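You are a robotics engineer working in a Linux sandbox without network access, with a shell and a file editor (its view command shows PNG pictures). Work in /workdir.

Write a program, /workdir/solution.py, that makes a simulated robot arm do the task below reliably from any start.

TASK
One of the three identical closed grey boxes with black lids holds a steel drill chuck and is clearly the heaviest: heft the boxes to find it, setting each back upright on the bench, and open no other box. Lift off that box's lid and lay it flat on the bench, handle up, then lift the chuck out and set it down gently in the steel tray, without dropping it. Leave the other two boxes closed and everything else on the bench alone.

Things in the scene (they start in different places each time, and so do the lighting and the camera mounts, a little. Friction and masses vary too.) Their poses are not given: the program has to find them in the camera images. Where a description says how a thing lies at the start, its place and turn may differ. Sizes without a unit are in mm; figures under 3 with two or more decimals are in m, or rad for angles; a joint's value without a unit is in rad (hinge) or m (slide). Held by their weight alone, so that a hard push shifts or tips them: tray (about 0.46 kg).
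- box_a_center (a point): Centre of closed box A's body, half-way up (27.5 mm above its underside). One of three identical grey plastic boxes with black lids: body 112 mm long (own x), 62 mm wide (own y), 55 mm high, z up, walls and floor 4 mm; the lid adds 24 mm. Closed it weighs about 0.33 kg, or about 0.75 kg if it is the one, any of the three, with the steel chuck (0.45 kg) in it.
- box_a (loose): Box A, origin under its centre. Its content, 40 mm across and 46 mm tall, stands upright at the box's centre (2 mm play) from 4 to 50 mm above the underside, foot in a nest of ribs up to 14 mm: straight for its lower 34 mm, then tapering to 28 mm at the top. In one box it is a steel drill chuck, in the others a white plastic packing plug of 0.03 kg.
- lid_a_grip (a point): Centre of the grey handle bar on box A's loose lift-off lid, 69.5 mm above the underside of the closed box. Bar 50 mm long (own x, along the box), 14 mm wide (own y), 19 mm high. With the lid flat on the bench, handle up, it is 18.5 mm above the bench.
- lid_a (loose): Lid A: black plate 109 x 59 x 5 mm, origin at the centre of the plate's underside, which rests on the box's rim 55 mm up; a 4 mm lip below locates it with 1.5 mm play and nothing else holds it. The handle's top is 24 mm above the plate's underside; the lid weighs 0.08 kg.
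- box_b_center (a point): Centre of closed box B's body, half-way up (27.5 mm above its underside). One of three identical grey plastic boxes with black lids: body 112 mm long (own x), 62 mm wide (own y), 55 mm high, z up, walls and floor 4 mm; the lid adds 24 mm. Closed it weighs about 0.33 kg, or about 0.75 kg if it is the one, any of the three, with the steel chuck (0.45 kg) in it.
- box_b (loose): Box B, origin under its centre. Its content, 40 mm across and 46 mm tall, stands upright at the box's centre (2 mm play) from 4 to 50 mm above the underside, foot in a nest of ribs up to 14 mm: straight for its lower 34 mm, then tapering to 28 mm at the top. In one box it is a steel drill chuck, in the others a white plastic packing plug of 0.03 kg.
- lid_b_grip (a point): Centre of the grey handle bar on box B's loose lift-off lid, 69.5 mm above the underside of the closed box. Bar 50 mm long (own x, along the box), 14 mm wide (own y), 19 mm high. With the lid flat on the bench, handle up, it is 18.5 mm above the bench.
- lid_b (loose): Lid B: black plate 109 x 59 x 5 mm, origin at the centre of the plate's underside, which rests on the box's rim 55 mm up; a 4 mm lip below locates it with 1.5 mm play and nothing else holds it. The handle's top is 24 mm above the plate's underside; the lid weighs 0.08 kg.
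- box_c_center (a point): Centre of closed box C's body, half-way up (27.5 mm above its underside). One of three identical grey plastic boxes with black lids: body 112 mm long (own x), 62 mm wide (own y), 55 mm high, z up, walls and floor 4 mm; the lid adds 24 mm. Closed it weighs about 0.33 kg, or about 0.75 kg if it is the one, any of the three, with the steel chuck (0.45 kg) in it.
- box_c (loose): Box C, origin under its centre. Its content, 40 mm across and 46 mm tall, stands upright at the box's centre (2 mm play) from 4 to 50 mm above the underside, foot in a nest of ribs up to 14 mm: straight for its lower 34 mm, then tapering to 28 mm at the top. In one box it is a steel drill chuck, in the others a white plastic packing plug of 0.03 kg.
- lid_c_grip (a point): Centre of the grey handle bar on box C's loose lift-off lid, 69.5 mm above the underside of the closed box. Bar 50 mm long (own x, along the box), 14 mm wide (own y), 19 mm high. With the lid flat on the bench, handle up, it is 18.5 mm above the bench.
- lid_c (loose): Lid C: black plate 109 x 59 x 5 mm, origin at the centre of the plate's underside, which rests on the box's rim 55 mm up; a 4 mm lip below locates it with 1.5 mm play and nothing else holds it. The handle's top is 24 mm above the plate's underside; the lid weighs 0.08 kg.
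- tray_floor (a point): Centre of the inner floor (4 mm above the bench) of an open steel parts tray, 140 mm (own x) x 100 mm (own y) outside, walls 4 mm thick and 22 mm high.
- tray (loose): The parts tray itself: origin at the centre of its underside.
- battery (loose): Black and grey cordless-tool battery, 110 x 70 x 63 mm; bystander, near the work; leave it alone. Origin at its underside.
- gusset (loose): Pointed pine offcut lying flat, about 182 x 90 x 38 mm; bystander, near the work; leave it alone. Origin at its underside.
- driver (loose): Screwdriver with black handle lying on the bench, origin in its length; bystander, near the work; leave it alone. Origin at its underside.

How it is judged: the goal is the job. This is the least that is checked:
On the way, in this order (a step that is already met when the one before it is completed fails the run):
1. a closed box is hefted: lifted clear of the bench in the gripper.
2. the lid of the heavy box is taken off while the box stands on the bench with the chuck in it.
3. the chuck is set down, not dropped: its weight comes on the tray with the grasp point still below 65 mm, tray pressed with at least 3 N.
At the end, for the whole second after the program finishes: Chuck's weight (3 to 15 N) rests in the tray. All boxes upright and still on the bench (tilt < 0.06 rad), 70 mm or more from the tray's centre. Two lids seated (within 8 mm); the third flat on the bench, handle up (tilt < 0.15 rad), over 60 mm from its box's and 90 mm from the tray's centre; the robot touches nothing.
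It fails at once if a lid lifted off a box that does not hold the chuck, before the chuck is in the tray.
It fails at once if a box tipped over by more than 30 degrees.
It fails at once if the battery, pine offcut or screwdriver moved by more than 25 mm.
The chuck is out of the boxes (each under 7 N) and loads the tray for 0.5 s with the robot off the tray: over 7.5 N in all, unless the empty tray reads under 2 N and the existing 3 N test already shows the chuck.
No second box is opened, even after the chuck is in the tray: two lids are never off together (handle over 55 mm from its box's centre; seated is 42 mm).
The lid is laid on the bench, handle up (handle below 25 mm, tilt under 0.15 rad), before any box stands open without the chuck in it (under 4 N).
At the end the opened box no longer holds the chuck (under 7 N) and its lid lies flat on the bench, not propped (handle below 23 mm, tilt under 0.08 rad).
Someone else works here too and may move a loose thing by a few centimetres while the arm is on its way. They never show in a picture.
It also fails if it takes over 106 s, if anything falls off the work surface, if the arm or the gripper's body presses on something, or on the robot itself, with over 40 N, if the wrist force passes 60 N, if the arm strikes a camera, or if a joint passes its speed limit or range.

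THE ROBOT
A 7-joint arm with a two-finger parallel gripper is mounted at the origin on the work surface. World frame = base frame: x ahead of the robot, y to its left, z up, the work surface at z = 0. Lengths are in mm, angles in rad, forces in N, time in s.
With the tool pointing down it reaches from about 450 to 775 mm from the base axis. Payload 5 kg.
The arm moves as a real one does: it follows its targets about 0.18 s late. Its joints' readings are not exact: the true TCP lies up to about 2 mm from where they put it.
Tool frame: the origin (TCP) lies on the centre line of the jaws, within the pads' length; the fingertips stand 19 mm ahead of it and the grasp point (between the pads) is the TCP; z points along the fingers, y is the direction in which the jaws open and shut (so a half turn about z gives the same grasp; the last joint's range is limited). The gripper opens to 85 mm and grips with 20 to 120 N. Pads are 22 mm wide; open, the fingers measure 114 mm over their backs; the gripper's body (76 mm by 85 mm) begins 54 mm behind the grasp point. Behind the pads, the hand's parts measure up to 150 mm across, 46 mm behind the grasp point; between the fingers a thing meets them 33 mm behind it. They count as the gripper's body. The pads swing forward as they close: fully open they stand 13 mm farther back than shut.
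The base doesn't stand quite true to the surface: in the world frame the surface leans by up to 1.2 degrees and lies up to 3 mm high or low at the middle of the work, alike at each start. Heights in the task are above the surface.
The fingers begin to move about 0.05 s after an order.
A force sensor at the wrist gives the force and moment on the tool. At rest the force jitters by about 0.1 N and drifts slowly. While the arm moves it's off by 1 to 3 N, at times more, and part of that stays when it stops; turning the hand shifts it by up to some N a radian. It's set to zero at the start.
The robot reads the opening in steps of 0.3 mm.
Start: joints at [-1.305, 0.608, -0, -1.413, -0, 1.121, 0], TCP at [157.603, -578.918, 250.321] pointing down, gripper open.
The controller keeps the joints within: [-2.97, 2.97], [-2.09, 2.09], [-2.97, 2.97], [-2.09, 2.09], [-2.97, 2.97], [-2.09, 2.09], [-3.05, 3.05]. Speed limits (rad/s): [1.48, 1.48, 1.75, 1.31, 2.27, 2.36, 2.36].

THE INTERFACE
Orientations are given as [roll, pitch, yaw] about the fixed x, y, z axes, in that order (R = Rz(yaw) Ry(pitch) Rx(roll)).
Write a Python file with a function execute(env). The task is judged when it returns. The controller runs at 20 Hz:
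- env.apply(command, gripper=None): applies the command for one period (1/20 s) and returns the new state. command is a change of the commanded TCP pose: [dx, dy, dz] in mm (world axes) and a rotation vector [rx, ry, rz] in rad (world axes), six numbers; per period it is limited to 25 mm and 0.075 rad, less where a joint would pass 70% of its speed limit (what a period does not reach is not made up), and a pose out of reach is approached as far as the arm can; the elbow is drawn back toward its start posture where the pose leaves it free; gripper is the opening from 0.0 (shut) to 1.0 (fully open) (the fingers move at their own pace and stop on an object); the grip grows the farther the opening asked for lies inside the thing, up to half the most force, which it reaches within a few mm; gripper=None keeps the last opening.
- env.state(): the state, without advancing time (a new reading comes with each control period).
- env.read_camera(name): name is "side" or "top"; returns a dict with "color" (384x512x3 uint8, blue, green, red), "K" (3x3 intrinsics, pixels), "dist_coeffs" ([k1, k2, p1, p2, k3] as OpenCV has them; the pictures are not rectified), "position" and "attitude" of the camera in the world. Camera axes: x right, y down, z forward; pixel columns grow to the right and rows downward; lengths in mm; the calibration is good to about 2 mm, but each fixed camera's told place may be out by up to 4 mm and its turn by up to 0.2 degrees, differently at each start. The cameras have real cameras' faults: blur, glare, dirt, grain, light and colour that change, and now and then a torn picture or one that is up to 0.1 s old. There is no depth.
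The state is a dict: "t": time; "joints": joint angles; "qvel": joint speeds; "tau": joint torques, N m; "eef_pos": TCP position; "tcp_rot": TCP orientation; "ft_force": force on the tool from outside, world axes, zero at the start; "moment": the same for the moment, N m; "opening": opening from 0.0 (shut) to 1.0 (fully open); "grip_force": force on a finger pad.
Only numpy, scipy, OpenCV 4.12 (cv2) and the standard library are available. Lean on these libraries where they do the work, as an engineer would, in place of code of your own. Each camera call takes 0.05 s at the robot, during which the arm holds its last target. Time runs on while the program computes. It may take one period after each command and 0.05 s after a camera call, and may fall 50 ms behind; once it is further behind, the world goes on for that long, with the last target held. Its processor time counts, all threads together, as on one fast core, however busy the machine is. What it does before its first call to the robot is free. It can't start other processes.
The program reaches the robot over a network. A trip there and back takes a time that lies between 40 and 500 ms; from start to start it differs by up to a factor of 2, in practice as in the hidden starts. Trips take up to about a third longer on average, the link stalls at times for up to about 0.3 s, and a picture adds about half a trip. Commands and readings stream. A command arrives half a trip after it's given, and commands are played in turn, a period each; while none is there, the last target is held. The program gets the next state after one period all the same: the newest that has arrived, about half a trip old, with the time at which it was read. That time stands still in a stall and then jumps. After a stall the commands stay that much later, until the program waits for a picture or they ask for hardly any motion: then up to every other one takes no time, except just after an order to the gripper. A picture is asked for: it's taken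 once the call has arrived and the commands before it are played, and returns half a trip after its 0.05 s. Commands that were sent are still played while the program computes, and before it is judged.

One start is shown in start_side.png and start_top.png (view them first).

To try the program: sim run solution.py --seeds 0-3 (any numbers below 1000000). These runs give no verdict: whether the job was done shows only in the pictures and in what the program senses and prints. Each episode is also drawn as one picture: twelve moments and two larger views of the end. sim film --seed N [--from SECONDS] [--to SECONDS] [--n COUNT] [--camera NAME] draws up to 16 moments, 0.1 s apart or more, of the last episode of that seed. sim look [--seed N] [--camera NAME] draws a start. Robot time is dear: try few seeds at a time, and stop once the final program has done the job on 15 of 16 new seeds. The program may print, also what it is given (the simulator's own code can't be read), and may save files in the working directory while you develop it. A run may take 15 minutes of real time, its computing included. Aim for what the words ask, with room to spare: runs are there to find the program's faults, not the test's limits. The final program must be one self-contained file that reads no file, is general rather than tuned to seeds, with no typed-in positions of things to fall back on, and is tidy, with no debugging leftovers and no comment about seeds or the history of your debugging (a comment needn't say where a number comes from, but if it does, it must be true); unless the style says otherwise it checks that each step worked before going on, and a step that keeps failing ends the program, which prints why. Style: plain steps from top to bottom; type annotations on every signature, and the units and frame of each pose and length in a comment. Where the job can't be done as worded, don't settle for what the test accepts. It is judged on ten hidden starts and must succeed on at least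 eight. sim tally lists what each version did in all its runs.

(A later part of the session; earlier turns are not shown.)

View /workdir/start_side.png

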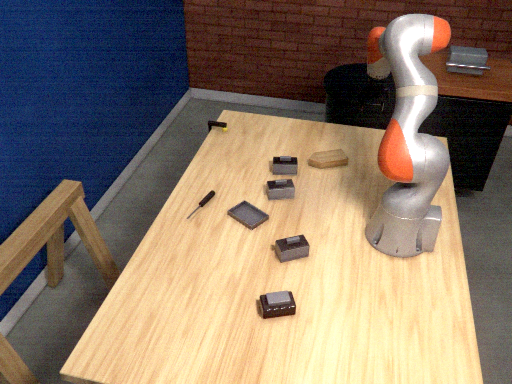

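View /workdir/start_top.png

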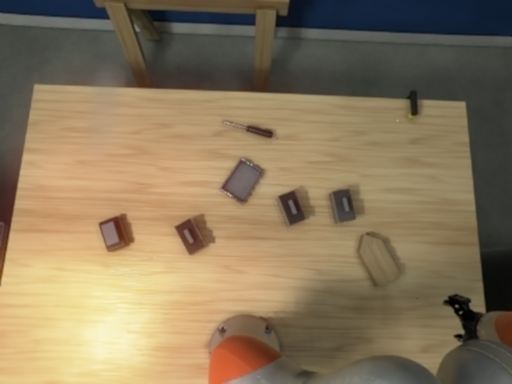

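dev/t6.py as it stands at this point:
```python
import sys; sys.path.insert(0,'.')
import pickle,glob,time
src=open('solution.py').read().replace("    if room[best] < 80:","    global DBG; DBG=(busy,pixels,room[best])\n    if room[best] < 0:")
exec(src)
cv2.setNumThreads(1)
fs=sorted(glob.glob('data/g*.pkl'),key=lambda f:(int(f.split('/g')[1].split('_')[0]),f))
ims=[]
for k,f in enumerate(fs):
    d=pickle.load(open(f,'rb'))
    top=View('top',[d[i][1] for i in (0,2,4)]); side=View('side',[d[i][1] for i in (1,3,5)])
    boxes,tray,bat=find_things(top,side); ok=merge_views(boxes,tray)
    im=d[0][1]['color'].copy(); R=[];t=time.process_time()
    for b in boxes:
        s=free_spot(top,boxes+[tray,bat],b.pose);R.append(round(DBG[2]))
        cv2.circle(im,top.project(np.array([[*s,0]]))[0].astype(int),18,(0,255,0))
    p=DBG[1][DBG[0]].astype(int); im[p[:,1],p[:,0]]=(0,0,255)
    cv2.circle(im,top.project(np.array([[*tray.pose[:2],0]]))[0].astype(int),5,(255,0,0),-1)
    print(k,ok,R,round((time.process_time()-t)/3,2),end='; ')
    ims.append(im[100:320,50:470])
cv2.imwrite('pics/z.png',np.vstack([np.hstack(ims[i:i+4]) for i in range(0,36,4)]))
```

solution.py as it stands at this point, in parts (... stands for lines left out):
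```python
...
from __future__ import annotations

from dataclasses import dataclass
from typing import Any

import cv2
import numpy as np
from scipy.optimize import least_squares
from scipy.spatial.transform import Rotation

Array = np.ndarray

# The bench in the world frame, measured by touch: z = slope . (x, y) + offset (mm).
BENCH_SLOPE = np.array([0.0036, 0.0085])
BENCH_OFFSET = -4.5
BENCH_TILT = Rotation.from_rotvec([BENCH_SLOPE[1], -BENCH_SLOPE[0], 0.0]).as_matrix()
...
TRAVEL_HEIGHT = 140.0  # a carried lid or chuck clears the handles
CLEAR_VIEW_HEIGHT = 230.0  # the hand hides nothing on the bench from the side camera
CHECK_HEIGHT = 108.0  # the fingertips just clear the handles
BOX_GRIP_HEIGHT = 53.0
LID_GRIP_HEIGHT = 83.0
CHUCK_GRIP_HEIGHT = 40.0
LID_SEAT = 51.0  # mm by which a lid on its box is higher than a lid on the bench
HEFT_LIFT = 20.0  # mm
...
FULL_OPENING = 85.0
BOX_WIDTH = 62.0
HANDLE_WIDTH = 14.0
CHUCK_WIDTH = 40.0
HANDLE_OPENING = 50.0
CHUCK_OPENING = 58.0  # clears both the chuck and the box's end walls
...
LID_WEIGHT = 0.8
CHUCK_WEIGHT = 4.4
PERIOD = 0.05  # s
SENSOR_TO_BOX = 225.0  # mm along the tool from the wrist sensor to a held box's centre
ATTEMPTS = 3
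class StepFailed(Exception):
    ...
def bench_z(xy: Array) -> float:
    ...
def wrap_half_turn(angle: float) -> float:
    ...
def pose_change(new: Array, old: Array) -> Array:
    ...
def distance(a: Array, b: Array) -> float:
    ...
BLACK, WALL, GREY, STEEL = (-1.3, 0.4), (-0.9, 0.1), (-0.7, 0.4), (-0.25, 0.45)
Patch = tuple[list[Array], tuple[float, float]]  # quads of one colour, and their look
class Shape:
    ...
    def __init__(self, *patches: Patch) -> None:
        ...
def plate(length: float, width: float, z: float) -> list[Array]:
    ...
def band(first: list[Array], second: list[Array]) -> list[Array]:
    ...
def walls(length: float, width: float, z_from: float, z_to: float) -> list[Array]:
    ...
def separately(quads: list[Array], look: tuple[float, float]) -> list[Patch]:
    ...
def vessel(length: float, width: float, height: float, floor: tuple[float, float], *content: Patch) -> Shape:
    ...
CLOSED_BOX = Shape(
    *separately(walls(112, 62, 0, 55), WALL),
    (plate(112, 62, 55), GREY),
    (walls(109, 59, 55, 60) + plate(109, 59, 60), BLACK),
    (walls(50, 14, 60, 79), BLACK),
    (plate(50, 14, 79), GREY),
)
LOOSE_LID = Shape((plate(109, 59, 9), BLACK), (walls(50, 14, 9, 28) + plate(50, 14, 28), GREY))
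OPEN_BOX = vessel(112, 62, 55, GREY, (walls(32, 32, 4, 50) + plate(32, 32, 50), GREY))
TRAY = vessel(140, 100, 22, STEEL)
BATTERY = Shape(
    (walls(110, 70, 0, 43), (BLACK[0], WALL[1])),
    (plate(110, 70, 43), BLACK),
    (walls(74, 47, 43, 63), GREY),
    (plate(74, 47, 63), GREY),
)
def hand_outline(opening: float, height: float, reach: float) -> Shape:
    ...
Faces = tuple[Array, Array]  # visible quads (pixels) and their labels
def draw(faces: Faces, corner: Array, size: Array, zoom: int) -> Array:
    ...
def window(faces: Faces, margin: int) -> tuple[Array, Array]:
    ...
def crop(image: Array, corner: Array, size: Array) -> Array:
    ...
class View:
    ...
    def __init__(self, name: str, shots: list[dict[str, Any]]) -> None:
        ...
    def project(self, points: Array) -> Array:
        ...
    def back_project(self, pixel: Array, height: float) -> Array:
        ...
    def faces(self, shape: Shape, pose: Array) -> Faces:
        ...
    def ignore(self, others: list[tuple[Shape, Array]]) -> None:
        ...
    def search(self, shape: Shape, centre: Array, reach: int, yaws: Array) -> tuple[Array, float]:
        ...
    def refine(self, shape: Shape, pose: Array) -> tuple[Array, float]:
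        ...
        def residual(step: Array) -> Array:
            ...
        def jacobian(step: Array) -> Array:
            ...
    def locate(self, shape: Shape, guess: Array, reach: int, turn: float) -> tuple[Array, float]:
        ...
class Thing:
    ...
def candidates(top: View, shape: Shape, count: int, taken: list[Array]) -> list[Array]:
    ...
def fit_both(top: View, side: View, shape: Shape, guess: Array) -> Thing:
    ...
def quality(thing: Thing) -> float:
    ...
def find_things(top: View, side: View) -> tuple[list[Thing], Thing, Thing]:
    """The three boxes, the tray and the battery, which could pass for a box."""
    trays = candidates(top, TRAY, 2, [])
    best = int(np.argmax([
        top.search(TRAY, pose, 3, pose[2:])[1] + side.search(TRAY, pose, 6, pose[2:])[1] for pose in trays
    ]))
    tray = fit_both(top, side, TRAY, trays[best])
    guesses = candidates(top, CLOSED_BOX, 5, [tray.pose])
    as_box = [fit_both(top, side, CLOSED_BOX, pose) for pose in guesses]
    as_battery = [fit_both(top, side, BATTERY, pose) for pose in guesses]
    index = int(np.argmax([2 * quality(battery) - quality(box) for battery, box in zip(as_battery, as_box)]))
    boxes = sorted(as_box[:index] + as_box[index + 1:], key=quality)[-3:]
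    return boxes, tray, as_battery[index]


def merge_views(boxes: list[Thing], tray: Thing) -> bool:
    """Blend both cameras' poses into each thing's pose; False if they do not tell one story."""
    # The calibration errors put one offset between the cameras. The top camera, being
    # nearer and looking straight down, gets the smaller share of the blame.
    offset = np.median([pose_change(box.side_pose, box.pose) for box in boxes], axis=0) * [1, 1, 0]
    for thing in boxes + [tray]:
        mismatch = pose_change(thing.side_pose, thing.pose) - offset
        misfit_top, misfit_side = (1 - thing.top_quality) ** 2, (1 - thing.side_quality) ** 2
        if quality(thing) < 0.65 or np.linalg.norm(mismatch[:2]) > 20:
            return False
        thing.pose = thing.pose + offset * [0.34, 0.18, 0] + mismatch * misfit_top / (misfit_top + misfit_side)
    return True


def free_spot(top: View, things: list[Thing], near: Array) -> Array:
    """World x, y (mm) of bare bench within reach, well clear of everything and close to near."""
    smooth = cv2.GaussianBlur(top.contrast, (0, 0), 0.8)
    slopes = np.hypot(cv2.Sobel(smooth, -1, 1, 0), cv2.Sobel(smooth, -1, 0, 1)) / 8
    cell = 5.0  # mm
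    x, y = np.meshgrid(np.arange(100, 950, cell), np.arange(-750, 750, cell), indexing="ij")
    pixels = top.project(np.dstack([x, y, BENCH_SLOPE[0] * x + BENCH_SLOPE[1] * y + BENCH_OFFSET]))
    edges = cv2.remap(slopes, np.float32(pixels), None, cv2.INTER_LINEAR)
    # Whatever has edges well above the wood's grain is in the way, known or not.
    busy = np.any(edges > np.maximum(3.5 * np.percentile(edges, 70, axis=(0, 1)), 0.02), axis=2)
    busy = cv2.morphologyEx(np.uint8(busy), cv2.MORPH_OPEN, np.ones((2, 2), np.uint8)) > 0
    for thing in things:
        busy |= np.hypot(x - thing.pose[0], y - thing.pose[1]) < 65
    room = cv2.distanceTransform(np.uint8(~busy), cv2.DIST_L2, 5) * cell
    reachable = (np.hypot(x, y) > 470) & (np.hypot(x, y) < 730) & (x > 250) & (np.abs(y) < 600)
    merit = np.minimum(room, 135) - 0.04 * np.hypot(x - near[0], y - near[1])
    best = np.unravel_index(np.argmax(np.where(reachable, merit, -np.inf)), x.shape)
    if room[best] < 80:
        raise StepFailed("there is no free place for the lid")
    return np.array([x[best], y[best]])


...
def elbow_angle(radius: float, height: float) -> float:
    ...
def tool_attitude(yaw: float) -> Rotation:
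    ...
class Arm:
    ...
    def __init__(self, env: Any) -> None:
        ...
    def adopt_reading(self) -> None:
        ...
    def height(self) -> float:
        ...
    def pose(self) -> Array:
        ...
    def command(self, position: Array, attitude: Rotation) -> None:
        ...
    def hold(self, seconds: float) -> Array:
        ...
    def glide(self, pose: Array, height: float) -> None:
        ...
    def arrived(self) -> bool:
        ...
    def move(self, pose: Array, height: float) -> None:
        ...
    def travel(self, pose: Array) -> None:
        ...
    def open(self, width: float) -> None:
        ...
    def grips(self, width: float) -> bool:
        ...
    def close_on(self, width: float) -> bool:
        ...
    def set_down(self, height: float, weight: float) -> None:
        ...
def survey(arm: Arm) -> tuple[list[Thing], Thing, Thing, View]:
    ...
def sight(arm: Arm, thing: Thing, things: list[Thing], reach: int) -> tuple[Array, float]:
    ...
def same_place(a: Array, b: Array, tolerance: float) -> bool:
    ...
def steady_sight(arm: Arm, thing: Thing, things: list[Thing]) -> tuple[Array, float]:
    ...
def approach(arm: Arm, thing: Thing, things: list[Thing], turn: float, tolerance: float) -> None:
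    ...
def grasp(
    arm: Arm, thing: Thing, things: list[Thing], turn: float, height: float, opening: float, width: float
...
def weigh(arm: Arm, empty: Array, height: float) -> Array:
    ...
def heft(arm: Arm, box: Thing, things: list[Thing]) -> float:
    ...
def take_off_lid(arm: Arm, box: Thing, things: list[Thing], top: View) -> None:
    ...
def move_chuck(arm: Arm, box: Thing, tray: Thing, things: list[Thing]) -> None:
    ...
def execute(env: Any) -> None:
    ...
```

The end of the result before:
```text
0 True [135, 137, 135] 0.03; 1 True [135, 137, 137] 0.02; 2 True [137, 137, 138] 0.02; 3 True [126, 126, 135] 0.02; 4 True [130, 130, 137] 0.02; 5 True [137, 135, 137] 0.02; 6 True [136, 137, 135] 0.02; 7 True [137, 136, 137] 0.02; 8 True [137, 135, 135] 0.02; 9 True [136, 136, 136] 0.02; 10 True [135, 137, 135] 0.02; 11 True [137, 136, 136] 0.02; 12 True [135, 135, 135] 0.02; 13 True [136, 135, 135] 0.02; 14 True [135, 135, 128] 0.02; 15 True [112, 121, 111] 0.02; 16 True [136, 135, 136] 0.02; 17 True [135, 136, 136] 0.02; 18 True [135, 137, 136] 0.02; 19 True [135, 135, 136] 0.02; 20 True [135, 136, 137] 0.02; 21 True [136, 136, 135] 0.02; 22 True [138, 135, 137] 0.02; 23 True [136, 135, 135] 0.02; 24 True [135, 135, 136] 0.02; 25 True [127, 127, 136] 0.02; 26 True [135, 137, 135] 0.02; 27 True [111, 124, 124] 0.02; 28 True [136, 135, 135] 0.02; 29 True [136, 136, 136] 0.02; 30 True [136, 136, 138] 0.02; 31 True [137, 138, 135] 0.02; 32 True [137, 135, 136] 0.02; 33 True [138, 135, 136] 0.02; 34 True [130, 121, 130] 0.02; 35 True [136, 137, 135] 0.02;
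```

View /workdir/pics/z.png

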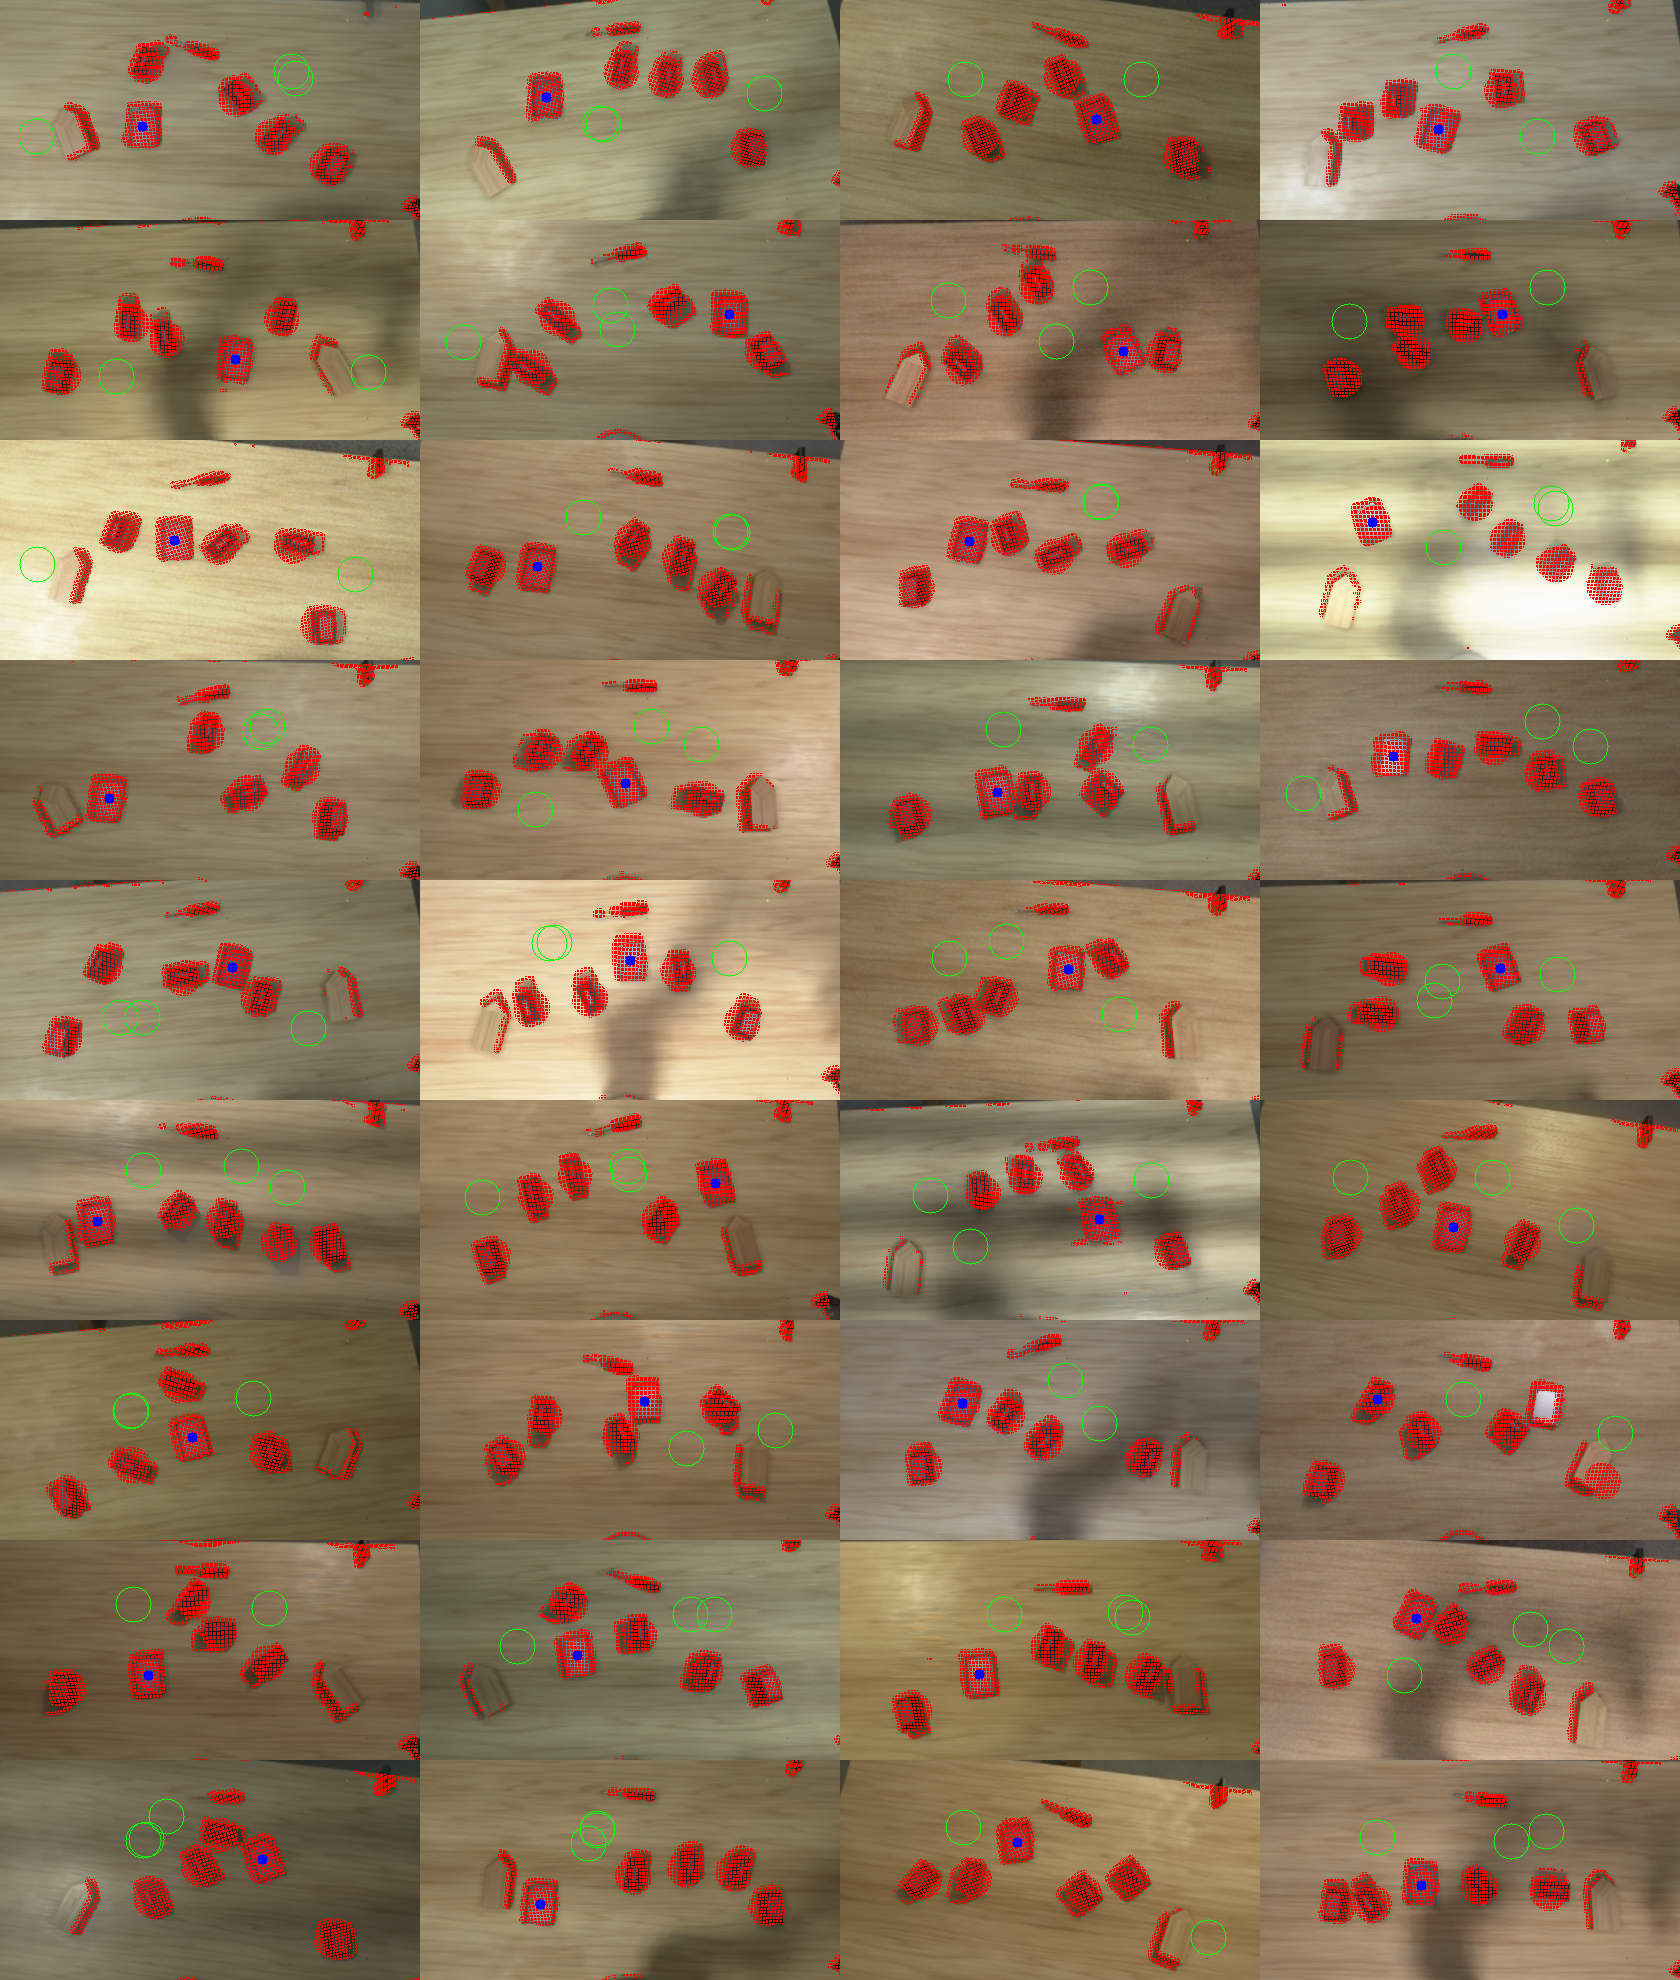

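```bash
cd /workdir; python3 - <<'E'
s=open('solution.py').read()
a=s.index('    trays = candidates(');b=s.index('def merge_views')
s=s[:a]+'''    guesses = candidates(top, CLOSED_BOX, 6, [])
    as_box = [fit_both(top, side, CLOSED_BOX, pose) for pose in guesses]
    as_battery = [fit_both(top, side, BATTERY, pose) for pose in guesses]

    def likeness(thing: Thing) -> float:
        """A good fit alone is not enough: the colours must be the shape's as well."""
        matches = (view.search(thing.shape, pose, 2, pose[2:])[1] for view, pose in
                   ((top, thing.pose), (side, thing.side_pose)))
        return quality(thing) + 0.15 * sum(matches)

    box_scores, battery_scores = [likeness(t) for t in as_box], [likeness(t) for t in as_battery]
    _, chosen = linear_sum_assignment([box_scores] * 3 + [battery_scores], maximize=True)
    boxes, battery = [as_box[i] for i in chosen[:3]], as_battery[chosen[3]]
    guesses = candidates(top, TRAY, 2, [thing.pose for thing in boxes + [battery]])
    return boxes, max((fit_both(top, side, TRAY, pose) for pose in guesses), key=likeness), battery


'''+s[b:]
s=s.replace("import least_squares","import least_squares, linear_sum_assignment")
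a=s.index('    for thing in things:\n        busy');b=s.index('    merit =')
s=s[:a]+'''    to_known = np.min([np.hypot(x - thing.pose[0], y - thing.pose[1]) for thing in things], axis=0)
    to_edge = cv2.distanceTransform(np.uint8(~busy), cv2.DIST_L2, 5) * cell
    # The pine offcut may show only its shaded edge, so unknown edges get a wider berth.
    to_unknown = cv2.distanceTransform(np.uint8(~(busy & (to_known > 110))), cv2.DIST_L2, 5) * cell
    room = np.min([to_edge, to_known - 65, to_unknown - 60], axis=0)
    reachable = (np.hypot(x, y) > 470) & (np.hypot(x, y) < 740) & (np.abs(y) < x)
'''+s[b:]
s=s.replace("if room[best] < 80:","if room[best] < 65:")
open('solution.py','w').write(s)
E
sed -i 's/room\[best\] < 80/room[best] < 65/; s/^exec(src)/src=src.replace("    boxes, battery = [as","    global SC; SC=(np.round(box_scores,2),np.round(battery_scores,2),chosen)\\n    boxes, battery = [as");exec(src)/; s/print(k,ok,R.*/print(k,ok,R,*SC)/' dev/t6.py; OPENBLAS_NUM_THREADS=1 python3 dev/t6.py
```

View /workdir/pics/z.png

```text
0 True [129, 129, 129] [1.23 1.22 1.2  1.02 0.71 0.88] [1.03 0.99 1.02 1.19 0.72 0.95] [1 0 2 3]
1 True [135, 130, 138] [1.21 1.15 1.17 1.08 0.8  0.91] [1.03 1.02 0.99 1.19 0.66 0.98] [0 1 2 3]
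2 True [135, 136, 136] [1.21 1.2  1.18 0.98 0.9  0.78] [1.02 1.01 0.98 1.17 0.95 0.65] [0 2 1 3]
3 True [135, 135, 135] [1.19 1.17 1.04 1.16 0.67 0.95] [0.99 0.99 1.19 0.99 0.62 0.98] [0 1 3 2]
4 True [126, 126, 126] [1.19 1.13 1.14 0.97 0.73 0.78] [1.04 0.93 0.95 1.13 0.58 0.91] [2 0 1 3]
5 True [135, 135, 135] [1.2  1.21 1.03 1.16 0.8  0.85] [0.95 0.97 1.19 0.86 0.82 0.65] [3 0 1 2]
6 True [136, 135, 139] [1.19 1.17 1.17 1.   0.9  0.63] [0.94 0.96 0.9  1.15 0.95 0.52] [0 1 2 3]
7 True [137, 137, 136] [1.22 1.19 1.19 0.94 0.65 0.84] [0.98 0.94 0.87 1.18 0.65 0.92] [2 0 1 3]
8 True [116, 116, 116] [1.22 1.22 1.21 0.95 0.92 0.83] [1.02 1.02 1.05 1.12 0.92 0.63] [0 1 2 3]
9 True [137, 135, 138] [1.18 1.15 1.16 1.02 0.96 0.82] [1.01 0.9  0.99 1.17 0.96 0.73] [2 0 1 3]
10 True [135, 135, 135] [1.19 1.18 1.17 0.97 0.92 0.85] [0.99 0.94 1.   1.16 0.98 0.65] [0 1 2 3]
11 True [135, 137, 136] [1.22 1.14 1.17 1.04 0.83 0.91] [1.08 1.04 1.05 1.14 0.72 0.97] [0 1 2 3]
12 True [135, 135, 129] [1.19 1.18 1.17 1.02 0.74 0.77] [1.07 1.05 1.07 1.16 0.52 0.84] [0 1 2 3]
13 True [138, 135, 138] [1.05 1.13 1.13 0.99 0.77 0.62] [0.95 0.98 1.04 1.15 0.76 0.61] [1 2 0 3]
14 True [138, 138, 136] [1.2  1.2  1.17 1.   0.75 0.52] [1.06 1.02 1.02 1.15 0.7  0.52] [0 1 2 3]
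15 True [120, 120, 121] [1.19 1.11 1.17 1.02 0.74 0.79] [1.04 0.9  0.98 1.18 0.63 0.8 ] [0 2 1 3]
16 True [136, 139, 135] [1.22 1.17 1.17 1.   0.93 0.76] [1.04 1.01 0.99 1.14 0.94 0.64] [0 2 1 3]
17 True [135, 135, 135] [1.2  1.21 1.17 1.01 0.93 0.71] [1.02 1.03 0.96 1.15 1.   0.7 ] [1 0 2 3]
18 True [134, 137, 135] [1.18 1.05 1.08 0.94 0.79 0.75] [1.06 0.87 0.87 1.13 0.92 0.54] [0 2 1 3]
19 True [135, 135, 135] [1.21 1.16 1.17 1.02 0.91 0.62] [1.08 1.03 1.04 1.11 0.93 0.57] [0 2 1 3]
20 True [135, 136, 135] [1.19 1.15 1.   0.93 0.85 0.91] [1.03 1.03 1.14 0.85 0.65 0.93] [0 1 3 2]
21 True [138, 138, 125] [1.19 1.2  1.2  1.03 1.01 0.55] [0.99 1.08 1.06 1.14 1.01 0.56] [1 2 0 3]
22 True [135, 134, 134] [1.22 1.23 1.22 1.1  0.84 0.88] [1.06 1.12 1.07 1.18 0.8  0.95] [1 2 0 3]
23 True [134, 136, 136] [1.14 0.95 1.18 0.89 1.13 0.76] [0.97 1.13 0.99 0.98 0.93 0.77] [4 0 2 1]
24 True [136, 139, 135] [1.22 1.18 1.17 0.97 0.82 0.6 ] [1.   0.96 0.91 1.12 0.99 0.58] [0 1 2 3]
25 True [126, 126, 126] [1.2  1.19 0.94 1.16 0.79 0.69] [1.01 0.98 1.15 0.95 0.9  0.65] [0 3 1 2]
26 True [135, 137, 135] [1.17 1.16 1.19 0.98 0.75 0.86] [0.98 0.94 1.03 1.16 0.83 0.73] [1 0 2 3]
27 True [102, 102, 102] [1.18 1.18 1.15 0.98 0.86 0.77] [1.02 1.   0.97 1.16 0.76 0.83] [1 0 2 3]
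28 True [135, 137, 135] [1.18 1.17 1.16 0.97 0.77 0.78] [1.01 1.03 1.01 1.16 0.86 0.74] [0 1 2 3]
29 True [137, 138, 136] [1.21 1.16 1.19 1.04 0.78 0.79] [1.05 1.03 1.06 1.13 0.63 0.89] [0 2 1 3]
30 True [135, 135, 135] [1.16 1.12 1.17 1.   0.86 0.68] [0.89 0.91 0.96 1.14 0.92 0.66] [2 0 1 3]
31 True [138, 138, 136] [1.2  1.17 1.   1.18 0.85 0.84] [1.07 1.03 1.15 1.03 0.64 0.95] [0 3 1 2]
32 True [136, 136, 137] [1.19 1.19 1.02 0.87 1.2  0.92] [1.01 0.97 1.18 0.65 1.02 0.91] [4 0 1 2]
33 True [136, 136, 136] [1.15 1.22 1.17 1.04 0.82 0.74] [1.06 1.07 1.04 1.18 0.87 0.61] [2 0 1 3]
34 True [130, 130, 130] [1.17 1.15 1.16 1.02 0.94 0.8 ] [1.06 1.   1.06 1.15 0.9  0.71] [2 0 1 3]
35 True [135, 136, 136] [1.21 1.2  1.16 0.97 0.9  0.84] [1.04 1.   1.01 1.16 0.7  0.94] [0 2 1 3]
```

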